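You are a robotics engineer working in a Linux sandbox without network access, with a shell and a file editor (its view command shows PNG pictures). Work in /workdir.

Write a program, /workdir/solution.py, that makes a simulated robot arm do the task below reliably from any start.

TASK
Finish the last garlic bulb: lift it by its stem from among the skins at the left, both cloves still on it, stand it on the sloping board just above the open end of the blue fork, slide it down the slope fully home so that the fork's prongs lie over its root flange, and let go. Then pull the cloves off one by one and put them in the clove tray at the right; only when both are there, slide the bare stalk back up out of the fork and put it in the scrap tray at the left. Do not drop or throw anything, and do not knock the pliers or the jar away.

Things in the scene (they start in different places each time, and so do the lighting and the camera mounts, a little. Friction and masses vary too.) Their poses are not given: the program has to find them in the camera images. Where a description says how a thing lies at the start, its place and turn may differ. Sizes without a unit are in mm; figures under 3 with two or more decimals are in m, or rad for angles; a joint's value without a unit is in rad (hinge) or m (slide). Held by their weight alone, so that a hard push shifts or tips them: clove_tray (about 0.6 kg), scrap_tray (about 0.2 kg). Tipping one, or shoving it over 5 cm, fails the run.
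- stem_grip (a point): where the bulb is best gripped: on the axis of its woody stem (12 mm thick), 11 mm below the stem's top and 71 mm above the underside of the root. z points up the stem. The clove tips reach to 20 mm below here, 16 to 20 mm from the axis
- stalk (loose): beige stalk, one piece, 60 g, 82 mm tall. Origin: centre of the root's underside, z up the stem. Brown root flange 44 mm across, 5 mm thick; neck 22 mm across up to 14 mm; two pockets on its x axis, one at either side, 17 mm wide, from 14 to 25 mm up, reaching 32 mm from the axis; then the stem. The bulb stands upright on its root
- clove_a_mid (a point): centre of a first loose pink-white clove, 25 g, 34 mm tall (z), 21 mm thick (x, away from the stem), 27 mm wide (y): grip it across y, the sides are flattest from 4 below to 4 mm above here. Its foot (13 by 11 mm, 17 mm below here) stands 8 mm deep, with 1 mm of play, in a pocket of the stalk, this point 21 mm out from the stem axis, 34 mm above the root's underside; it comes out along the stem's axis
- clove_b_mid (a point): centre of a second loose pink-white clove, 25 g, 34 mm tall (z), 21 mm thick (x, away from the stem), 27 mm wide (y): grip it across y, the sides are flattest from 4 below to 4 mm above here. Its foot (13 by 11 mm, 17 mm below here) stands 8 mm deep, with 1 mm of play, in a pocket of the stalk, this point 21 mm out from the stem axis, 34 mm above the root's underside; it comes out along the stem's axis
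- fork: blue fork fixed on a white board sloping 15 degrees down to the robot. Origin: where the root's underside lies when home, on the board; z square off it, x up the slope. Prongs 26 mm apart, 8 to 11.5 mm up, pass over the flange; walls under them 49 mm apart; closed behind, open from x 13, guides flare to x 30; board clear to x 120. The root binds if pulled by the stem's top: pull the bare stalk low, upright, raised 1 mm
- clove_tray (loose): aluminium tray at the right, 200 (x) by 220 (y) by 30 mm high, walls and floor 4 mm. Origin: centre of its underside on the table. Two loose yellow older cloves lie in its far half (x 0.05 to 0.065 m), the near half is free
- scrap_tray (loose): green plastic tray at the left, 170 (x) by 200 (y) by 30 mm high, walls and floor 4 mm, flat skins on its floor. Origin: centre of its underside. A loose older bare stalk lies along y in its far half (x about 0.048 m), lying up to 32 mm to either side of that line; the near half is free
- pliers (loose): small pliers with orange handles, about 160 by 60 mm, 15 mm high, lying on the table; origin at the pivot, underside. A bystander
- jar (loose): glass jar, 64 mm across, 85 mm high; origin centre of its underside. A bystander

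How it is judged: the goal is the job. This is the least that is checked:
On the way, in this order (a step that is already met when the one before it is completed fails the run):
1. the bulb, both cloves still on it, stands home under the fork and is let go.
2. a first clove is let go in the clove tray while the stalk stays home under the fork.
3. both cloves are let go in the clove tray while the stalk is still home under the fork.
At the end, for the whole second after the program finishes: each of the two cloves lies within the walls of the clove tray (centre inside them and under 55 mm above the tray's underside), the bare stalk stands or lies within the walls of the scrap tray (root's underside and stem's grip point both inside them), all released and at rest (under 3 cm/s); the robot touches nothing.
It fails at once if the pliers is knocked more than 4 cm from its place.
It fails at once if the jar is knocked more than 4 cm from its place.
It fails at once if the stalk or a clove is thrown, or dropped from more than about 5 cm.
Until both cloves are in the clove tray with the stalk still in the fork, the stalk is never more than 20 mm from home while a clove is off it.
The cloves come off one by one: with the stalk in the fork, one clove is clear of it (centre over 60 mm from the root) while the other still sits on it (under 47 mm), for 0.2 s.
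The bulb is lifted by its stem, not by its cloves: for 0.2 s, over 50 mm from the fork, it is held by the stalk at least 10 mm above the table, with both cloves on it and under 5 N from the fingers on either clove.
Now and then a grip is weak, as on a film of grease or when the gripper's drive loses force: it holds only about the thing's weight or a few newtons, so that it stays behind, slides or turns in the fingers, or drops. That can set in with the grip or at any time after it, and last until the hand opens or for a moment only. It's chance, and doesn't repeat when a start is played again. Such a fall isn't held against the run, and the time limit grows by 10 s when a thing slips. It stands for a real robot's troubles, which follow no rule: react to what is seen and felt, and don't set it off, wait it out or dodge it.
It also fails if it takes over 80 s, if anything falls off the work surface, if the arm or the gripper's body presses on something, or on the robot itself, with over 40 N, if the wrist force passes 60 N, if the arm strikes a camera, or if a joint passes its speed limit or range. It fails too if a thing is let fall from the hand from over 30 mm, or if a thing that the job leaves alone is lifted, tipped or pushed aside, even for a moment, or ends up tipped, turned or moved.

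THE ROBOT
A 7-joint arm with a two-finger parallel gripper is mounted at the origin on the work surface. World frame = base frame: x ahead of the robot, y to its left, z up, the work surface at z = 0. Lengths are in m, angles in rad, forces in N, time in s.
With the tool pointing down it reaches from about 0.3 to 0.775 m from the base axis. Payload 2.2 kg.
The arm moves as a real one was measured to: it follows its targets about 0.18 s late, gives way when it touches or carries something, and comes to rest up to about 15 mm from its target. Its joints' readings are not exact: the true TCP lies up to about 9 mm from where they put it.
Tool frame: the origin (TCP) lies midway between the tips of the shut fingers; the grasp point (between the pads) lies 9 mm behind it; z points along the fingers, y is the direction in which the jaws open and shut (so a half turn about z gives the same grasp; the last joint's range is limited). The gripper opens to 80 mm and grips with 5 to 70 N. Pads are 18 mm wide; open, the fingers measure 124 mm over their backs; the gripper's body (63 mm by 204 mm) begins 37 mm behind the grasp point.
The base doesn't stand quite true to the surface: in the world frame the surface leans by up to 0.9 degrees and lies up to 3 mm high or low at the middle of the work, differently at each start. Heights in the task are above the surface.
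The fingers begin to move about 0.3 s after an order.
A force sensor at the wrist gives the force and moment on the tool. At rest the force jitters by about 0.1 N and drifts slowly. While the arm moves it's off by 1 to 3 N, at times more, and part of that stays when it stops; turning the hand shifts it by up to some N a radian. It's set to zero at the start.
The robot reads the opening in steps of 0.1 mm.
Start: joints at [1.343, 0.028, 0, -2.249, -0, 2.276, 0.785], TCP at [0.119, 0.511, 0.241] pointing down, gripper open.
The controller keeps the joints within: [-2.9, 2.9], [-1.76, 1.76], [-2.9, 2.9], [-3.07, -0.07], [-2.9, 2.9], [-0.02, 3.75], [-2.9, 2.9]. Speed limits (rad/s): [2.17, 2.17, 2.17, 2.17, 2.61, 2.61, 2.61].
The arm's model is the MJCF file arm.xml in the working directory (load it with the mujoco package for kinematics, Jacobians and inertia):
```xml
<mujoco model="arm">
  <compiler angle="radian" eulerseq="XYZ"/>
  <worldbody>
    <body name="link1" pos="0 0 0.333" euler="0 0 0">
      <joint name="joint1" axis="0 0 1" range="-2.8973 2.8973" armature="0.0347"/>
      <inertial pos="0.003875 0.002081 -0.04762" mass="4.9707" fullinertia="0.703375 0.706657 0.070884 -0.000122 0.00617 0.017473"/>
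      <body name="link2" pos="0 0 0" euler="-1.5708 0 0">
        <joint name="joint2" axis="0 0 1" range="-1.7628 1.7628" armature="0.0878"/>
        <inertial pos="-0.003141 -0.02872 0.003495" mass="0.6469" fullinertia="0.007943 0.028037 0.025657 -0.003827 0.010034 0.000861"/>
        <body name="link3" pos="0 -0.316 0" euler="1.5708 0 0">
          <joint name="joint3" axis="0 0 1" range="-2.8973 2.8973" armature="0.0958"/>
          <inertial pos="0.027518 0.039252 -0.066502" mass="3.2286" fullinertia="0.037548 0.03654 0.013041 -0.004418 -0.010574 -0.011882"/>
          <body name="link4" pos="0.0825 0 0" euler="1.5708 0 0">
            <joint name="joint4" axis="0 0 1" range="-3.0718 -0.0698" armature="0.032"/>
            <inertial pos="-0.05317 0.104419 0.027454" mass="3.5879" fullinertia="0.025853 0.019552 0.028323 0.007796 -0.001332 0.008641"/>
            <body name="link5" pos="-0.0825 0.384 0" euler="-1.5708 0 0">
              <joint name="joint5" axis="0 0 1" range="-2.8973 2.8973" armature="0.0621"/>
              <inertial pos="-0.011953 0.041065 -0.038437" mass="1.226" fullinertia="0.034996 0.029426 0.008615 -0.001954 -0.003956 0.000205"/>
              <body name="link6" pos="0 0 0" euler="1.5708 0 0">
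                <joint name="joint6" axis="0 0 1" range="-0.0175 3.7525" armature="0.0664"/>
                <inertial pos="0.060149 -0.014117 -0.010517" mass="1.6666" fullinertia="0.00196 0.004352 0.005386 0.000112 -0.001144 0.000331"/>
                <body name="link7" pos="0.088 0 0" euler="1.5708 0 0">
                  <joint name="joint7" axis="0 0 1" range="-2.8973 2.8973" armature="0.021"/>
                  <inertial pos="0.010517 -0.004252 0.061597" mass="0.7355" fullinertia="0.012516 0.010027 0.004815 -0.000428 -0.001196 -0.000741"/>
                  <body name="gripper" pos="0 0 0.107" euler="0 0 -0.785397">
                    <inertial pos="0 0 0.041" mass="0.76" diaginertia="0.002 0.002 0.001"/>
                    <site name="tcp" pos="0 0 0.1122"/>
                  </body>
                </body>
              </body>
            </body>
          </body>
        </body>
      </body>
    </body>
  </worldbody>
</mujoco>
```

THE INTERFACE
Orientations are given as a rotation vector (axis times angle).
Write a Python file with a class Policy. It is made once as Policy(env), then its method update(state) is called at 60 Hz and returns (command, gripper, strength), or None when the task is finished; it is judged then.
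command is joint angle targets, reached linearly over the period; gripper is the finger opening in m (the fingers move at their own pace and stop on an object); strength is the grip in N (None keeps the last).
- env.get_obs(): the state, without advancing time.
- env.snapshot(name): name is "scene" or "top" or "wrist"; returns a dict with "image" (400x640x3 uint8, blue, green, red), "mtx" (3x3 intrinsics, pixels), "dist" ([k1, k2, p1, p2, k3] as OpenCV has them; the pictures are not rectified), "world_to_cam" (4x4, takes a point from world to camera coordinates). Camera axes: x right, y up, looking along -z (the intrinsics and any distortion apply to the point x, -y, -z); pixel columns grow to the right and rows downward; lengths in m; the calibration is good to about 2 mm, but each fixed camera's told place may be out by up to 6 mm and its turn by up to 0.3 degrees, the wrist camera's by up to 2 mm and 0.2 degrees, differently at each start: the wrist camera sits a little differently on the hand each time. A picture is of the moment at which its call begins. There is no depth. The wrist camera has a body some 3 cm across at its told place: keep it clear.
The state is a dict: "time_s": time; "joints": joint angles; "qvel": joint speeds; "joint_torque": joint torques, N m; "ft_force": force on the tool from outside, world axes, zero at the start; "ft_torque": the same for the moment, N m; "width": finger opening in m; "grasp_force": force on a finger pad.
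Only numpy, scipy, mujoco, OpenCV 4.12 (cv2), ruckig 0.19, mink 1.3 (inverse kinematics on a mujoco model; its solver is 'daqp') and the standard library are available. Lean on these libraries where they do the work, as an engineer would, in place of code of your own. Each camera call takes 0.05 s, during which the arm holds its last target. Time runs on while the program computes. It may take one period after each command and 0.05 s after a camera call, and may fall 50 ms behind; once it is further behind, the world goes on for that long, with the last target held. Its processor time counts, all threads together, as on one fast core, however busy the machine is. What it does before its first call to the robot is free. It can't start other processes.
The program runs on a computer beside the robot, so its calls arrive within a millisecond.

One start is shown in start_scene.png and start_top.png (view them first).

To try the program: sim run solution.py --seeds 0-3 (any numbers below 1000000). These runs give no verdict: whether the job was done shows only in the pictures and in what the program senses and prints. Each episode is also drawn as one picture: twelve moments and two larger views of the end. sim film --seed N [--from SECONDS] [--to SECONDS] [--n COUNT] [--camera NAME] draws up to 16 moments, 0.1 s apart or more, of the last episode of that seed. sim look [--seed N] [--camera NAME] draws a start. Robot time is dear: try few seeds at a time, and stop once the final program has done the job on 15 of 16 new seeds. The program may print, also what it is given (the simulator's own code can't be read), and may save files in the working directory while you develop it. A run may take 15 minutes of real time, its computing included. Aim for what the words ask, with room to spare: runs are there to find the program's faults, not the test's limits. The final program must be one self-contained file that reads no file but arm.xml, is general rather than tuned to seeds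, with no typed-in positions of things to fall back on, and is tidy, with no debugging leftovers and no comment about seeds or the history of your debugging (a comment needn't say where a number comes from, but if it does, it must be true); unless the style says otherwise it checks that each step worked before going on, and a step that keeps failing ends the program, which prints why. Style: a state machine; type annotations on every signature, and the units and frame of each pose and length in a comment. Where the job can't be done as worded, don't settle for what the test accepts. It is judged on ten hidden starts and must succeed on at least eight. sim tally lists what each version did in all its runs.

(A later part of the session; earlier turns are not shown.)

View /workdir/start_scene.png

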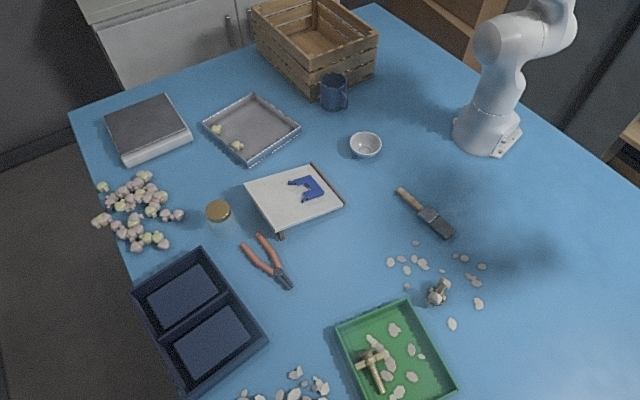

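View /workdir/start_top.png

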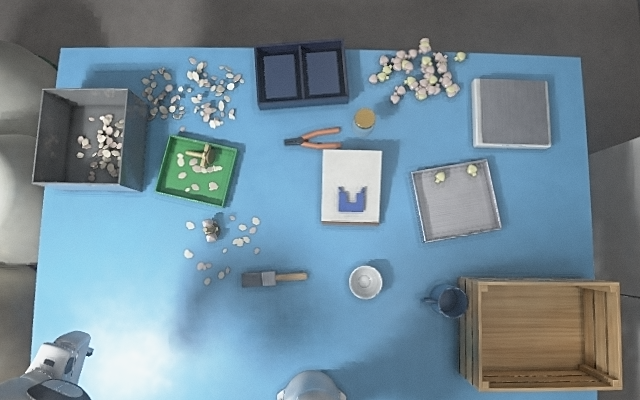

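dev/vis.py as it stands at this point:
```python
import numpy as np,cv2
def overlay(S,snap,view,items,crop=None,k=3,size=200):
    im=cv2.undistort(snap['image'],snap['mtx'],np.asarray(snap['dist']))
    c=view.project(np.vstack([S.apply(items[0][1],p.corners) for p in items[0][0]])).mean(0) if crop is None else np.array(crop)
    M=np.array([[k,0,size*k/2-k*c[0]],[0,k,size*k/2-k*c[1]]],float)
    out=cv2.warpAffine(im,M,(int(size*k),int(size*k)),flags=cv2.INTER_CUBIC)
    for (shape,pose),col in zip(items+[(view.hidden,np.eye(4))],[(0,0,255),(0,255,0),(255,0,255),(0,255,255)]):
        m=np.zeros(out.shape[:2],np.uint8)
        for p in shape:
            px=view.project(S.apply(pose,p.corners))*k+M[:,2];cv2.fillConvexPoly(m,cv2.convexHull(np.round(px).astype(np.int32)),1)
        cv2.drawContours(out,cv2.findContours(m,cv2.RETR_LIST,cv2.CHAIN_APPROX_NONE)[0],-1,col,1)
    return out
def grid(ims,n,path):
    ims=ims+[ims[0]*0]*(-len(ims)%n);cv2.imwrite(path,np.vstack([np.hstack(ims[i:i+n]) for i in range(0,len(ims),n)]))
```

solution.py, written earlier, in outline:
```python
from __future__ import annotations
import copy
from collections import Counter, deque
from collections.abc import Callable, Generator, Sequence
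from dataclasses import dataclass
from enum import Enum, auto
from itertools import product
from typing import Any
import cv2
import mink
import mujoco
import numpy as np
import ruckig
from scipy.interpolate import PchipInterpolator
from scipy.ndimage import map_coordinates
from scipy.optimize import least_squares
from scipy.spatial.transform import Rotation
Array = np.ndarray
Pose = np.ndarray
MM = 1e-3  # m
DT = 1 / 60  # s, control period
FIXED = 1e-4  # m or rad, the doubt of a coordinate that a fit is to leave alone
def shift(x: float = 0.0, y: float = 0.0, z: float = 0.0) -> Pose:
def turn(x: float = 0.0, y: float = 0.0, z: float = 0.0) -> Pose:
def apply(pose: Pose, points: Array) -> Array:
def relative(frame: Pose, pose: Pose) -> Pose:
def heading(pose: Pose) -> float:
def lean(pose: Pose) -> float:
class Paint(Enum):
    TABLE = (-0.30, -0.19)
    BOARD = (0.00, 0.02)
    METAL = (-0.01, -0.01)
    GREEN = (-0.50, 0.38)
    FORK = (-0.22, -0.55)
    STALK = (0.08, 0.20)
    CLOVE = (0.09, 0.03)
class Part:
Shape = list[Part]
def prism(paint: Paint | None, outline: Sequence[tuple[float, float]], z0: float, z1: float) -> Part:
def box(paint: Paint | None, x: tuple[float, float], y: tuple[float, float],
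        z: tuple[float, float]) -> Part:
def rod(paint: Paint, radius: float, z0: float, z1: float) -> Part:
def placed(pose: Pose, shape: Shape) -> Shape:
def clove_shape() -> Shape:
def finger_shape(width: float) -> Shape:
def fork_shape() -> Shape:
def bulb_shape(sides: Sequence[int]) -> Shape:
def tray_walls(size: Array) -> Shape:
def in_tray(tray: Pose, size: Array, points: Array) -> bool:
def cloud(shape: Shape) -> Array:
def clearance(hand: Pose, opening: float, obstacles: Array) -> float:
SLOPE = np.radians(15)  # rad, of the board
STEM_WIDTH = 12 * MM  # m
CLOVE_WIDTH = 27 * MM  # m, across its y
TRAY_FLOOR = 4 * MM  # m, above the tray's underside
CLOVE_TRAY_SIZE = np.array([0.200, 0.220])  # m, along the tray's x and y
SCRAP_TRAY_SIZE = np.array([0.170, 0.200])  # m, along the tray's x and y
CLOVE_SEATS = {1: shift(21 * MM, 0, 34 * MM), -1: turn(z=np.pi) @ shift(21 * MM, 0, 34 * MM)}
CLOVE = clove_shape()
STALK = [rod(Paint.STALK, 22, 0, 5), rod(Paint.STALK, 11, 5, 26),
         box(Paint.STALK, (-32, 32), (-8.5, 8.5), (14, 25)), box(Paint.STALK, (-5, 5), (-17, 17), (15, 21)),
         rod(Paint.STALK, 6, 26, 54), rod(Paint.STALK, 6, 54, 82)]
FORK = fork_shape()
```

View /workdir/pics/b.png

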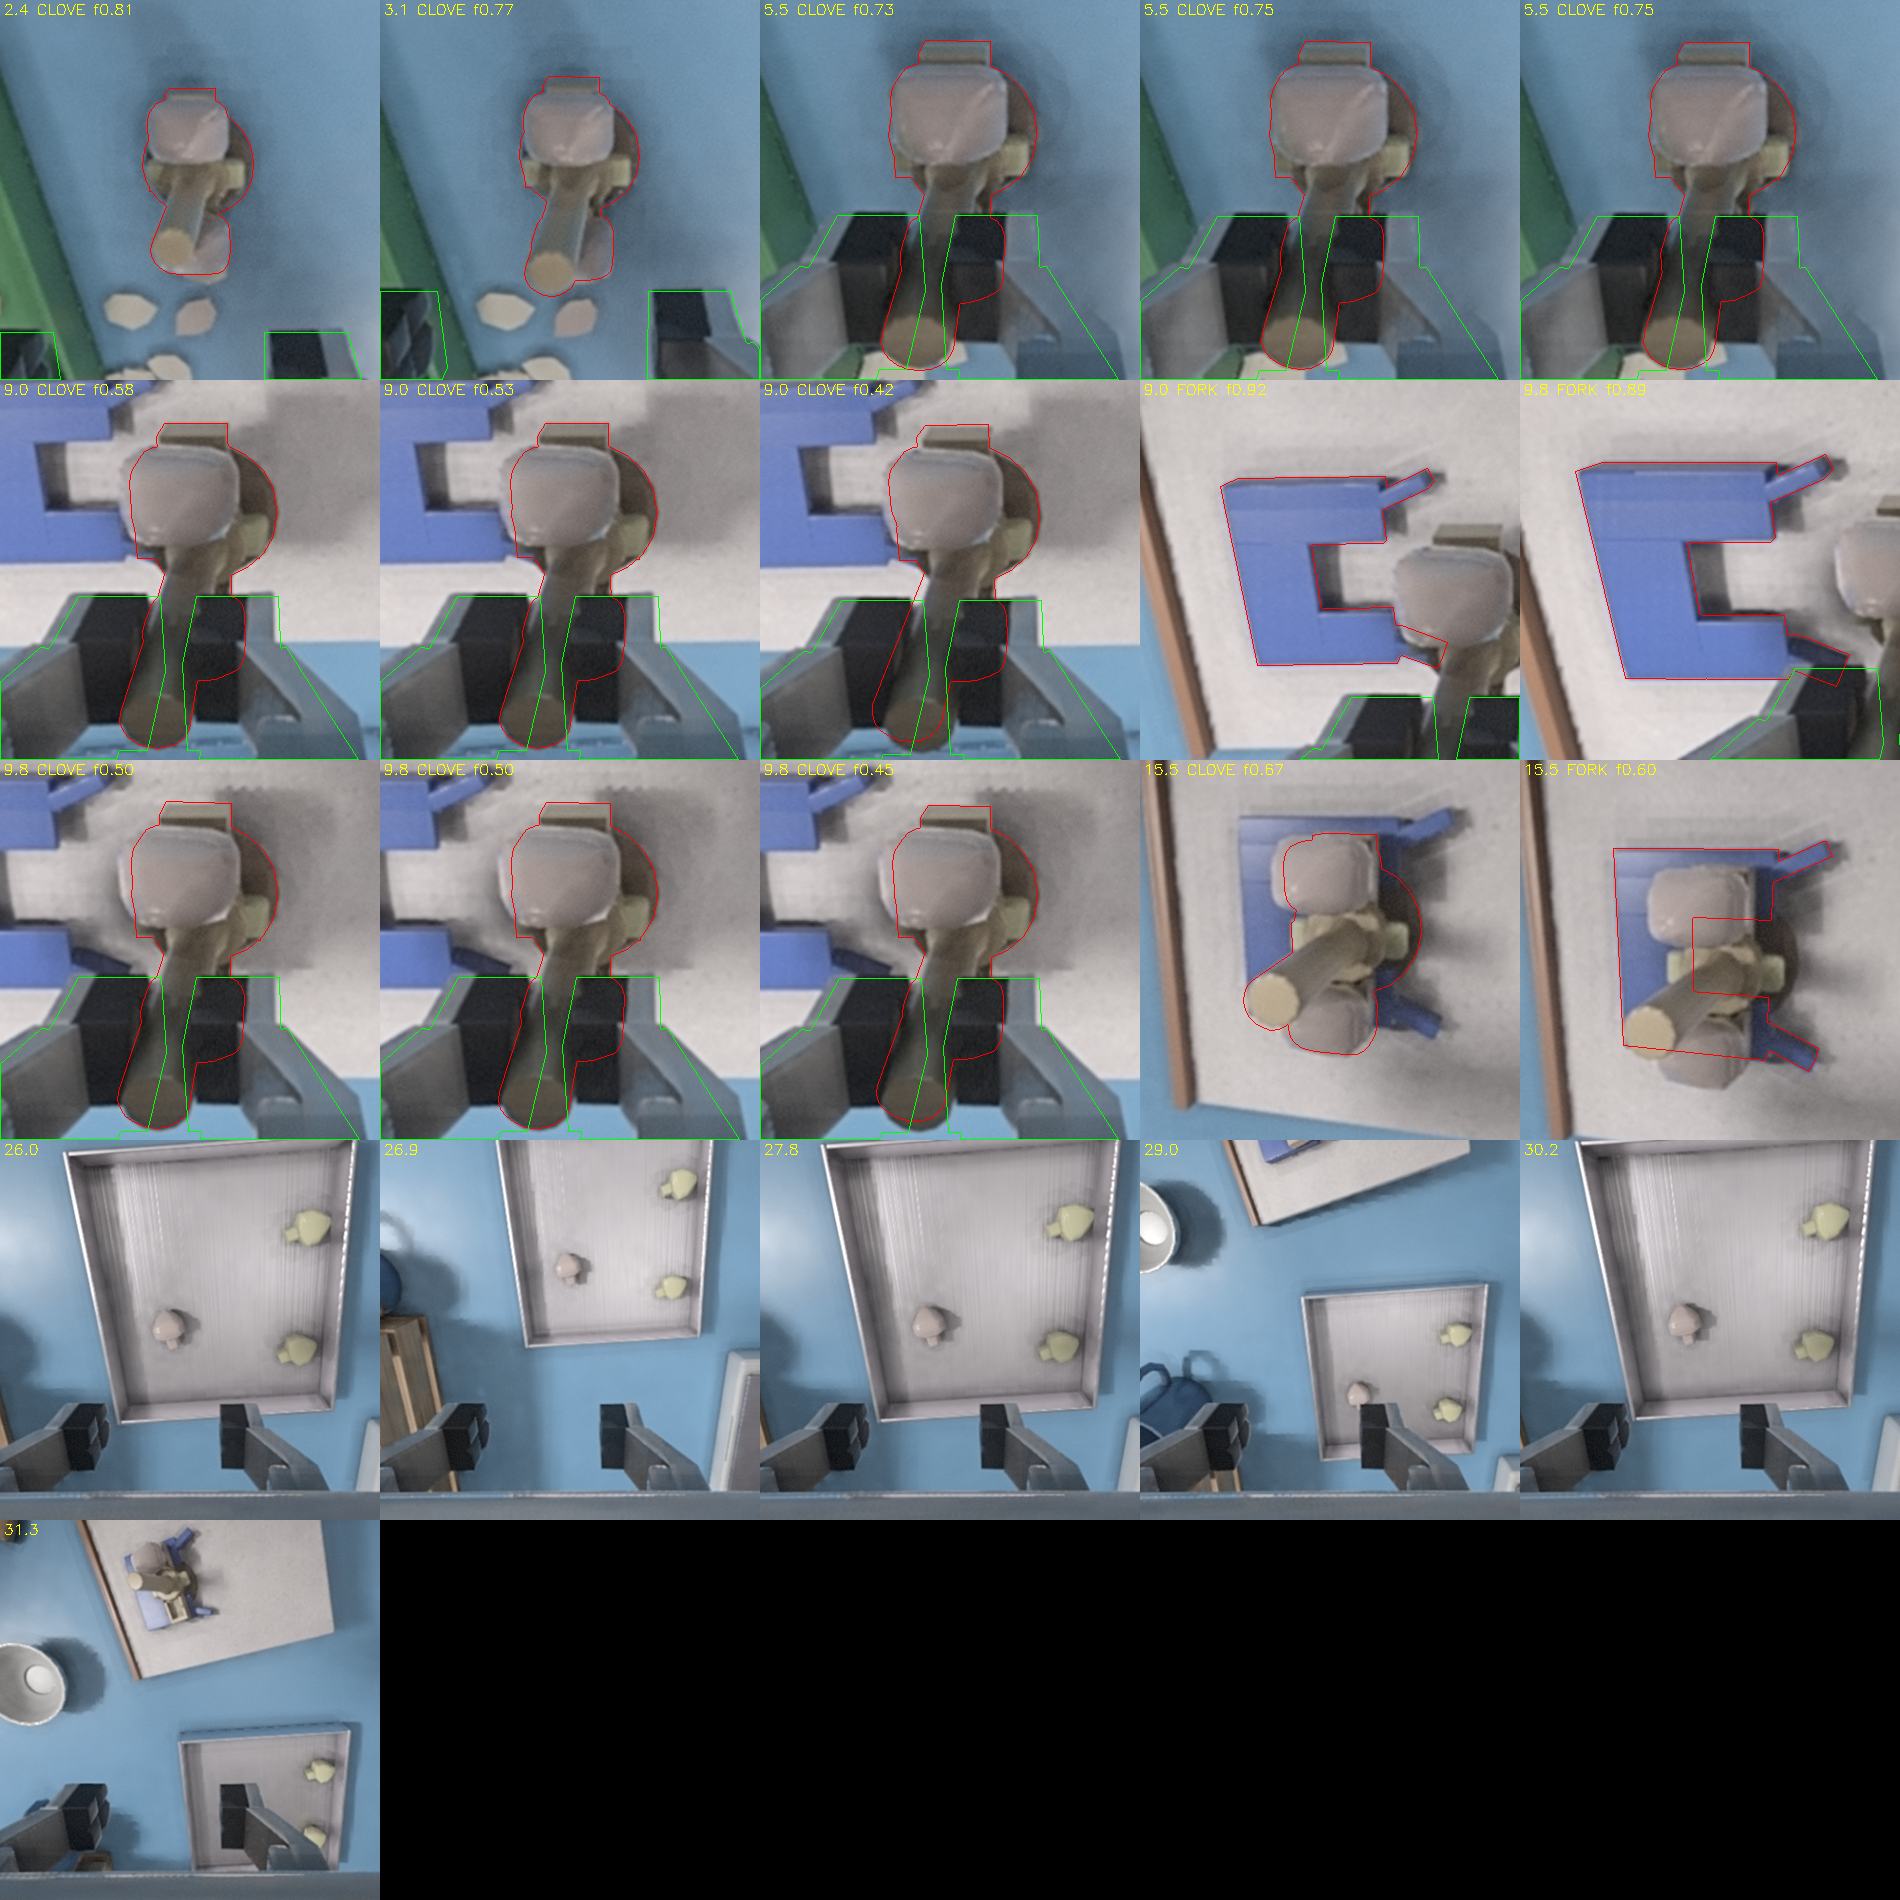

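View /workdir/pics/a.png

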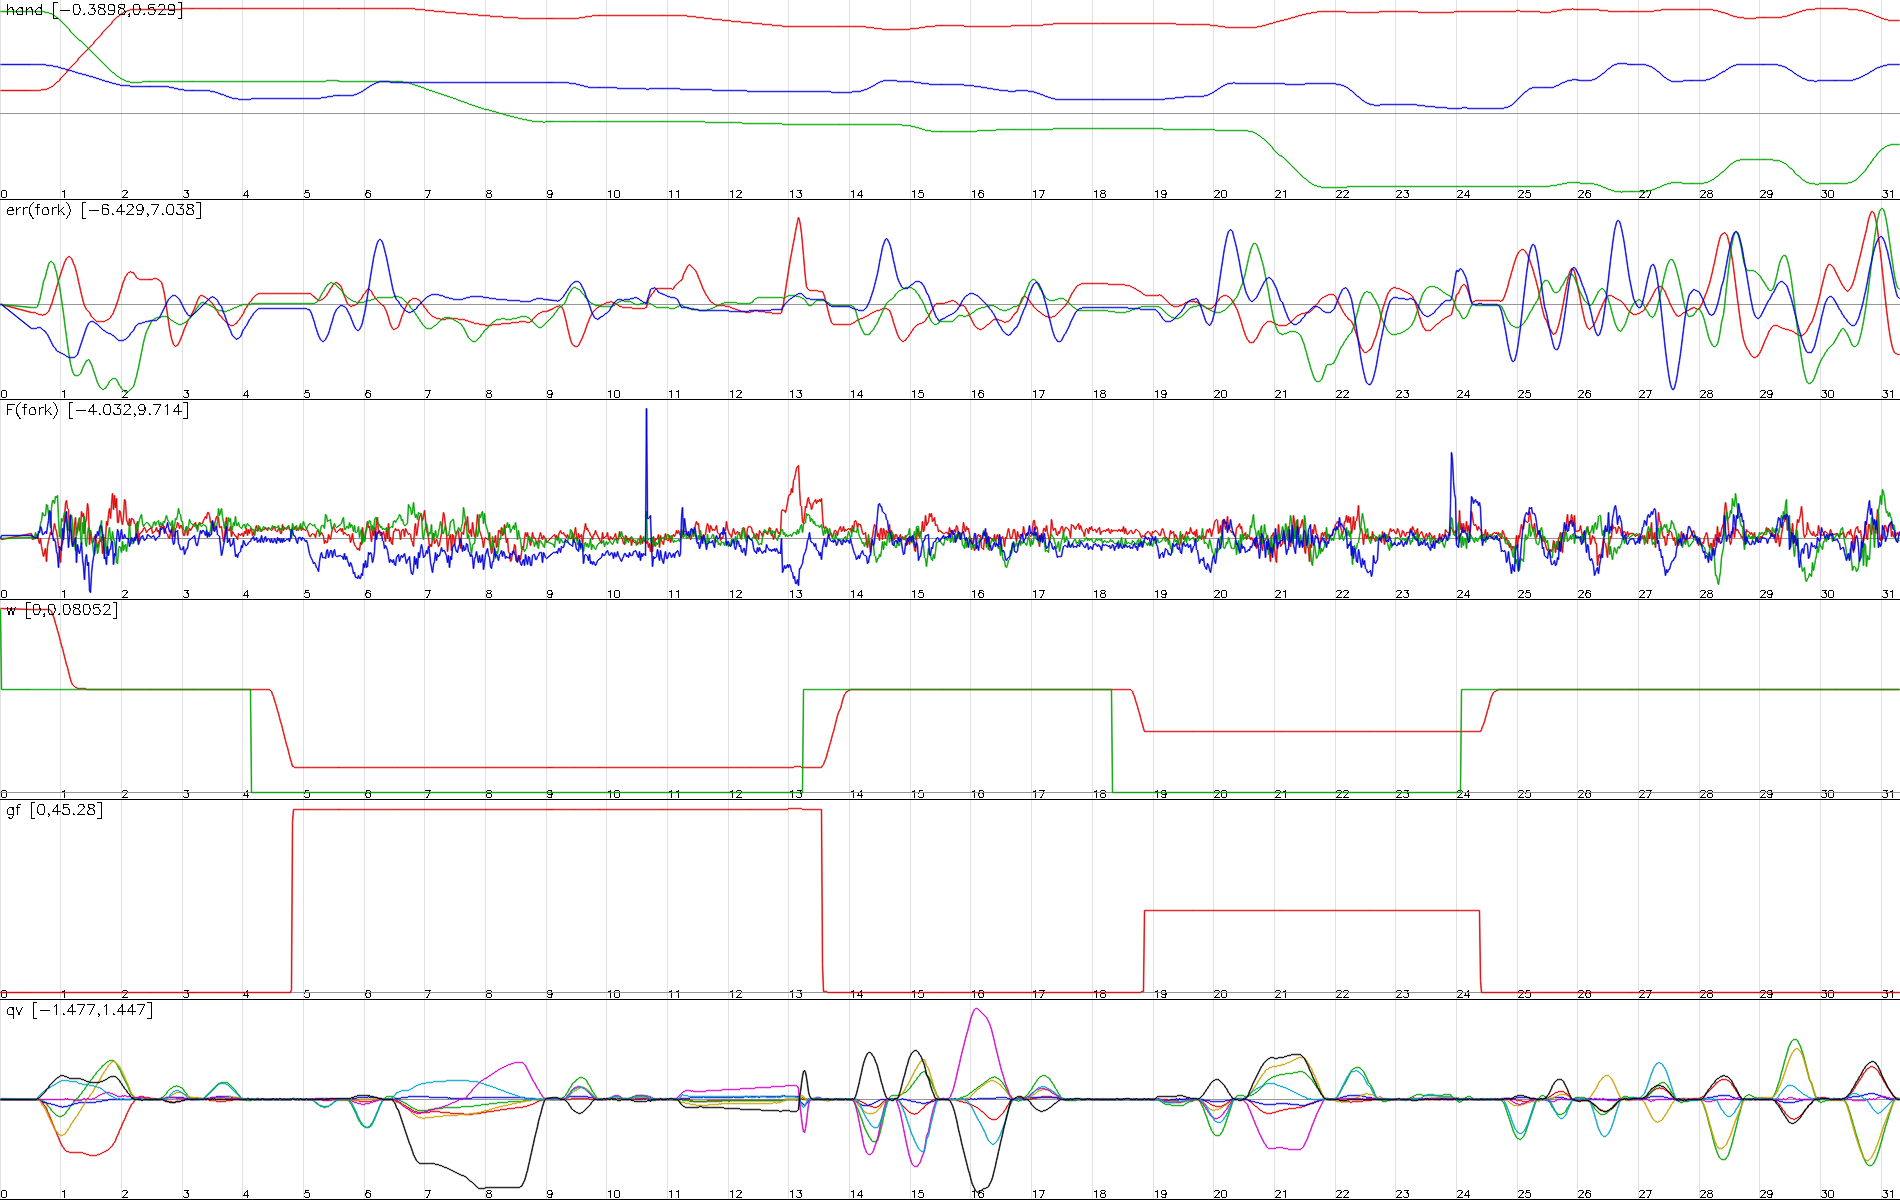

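```bash
cd /workdir; cat > dev/an10.py <<'E'
import sys,pickle,glob,numpy as np,cv2
sys.path.insert(0,'.');import solution as S
from solution import *;from vis import *
L=pickle.load(open('data/run_2815475.pkl','rb'));rows=[]
for t in (0,15.5,26.0,31.3):
    s=[s for s in L['snaps'] if abs(s[2]['time_s']-t)<.1][0];v=View(s[0],[Part(None,c) for c in s[1]]);g=lambda a,k:cv2.applyColorMap(np.clip(128+a*k,0,255).astype(np.uint8),cv2.COLORMAP_TURBO)
    c=v.chroma;m=np.dstack([v.mask(Paint.CLOVE),v.mask(Paint.STALK),v.mask(Paint.CLOVE)]).astype(np.uint8)*255
    rows.append(np.hstack([g(c[...,0],900),g(c[...,1],600),m]))
cv2.imwrite('pics/a.png',np.vstack(rows))
E
python dev/an10.py
```

View /workdir/pics/a.png

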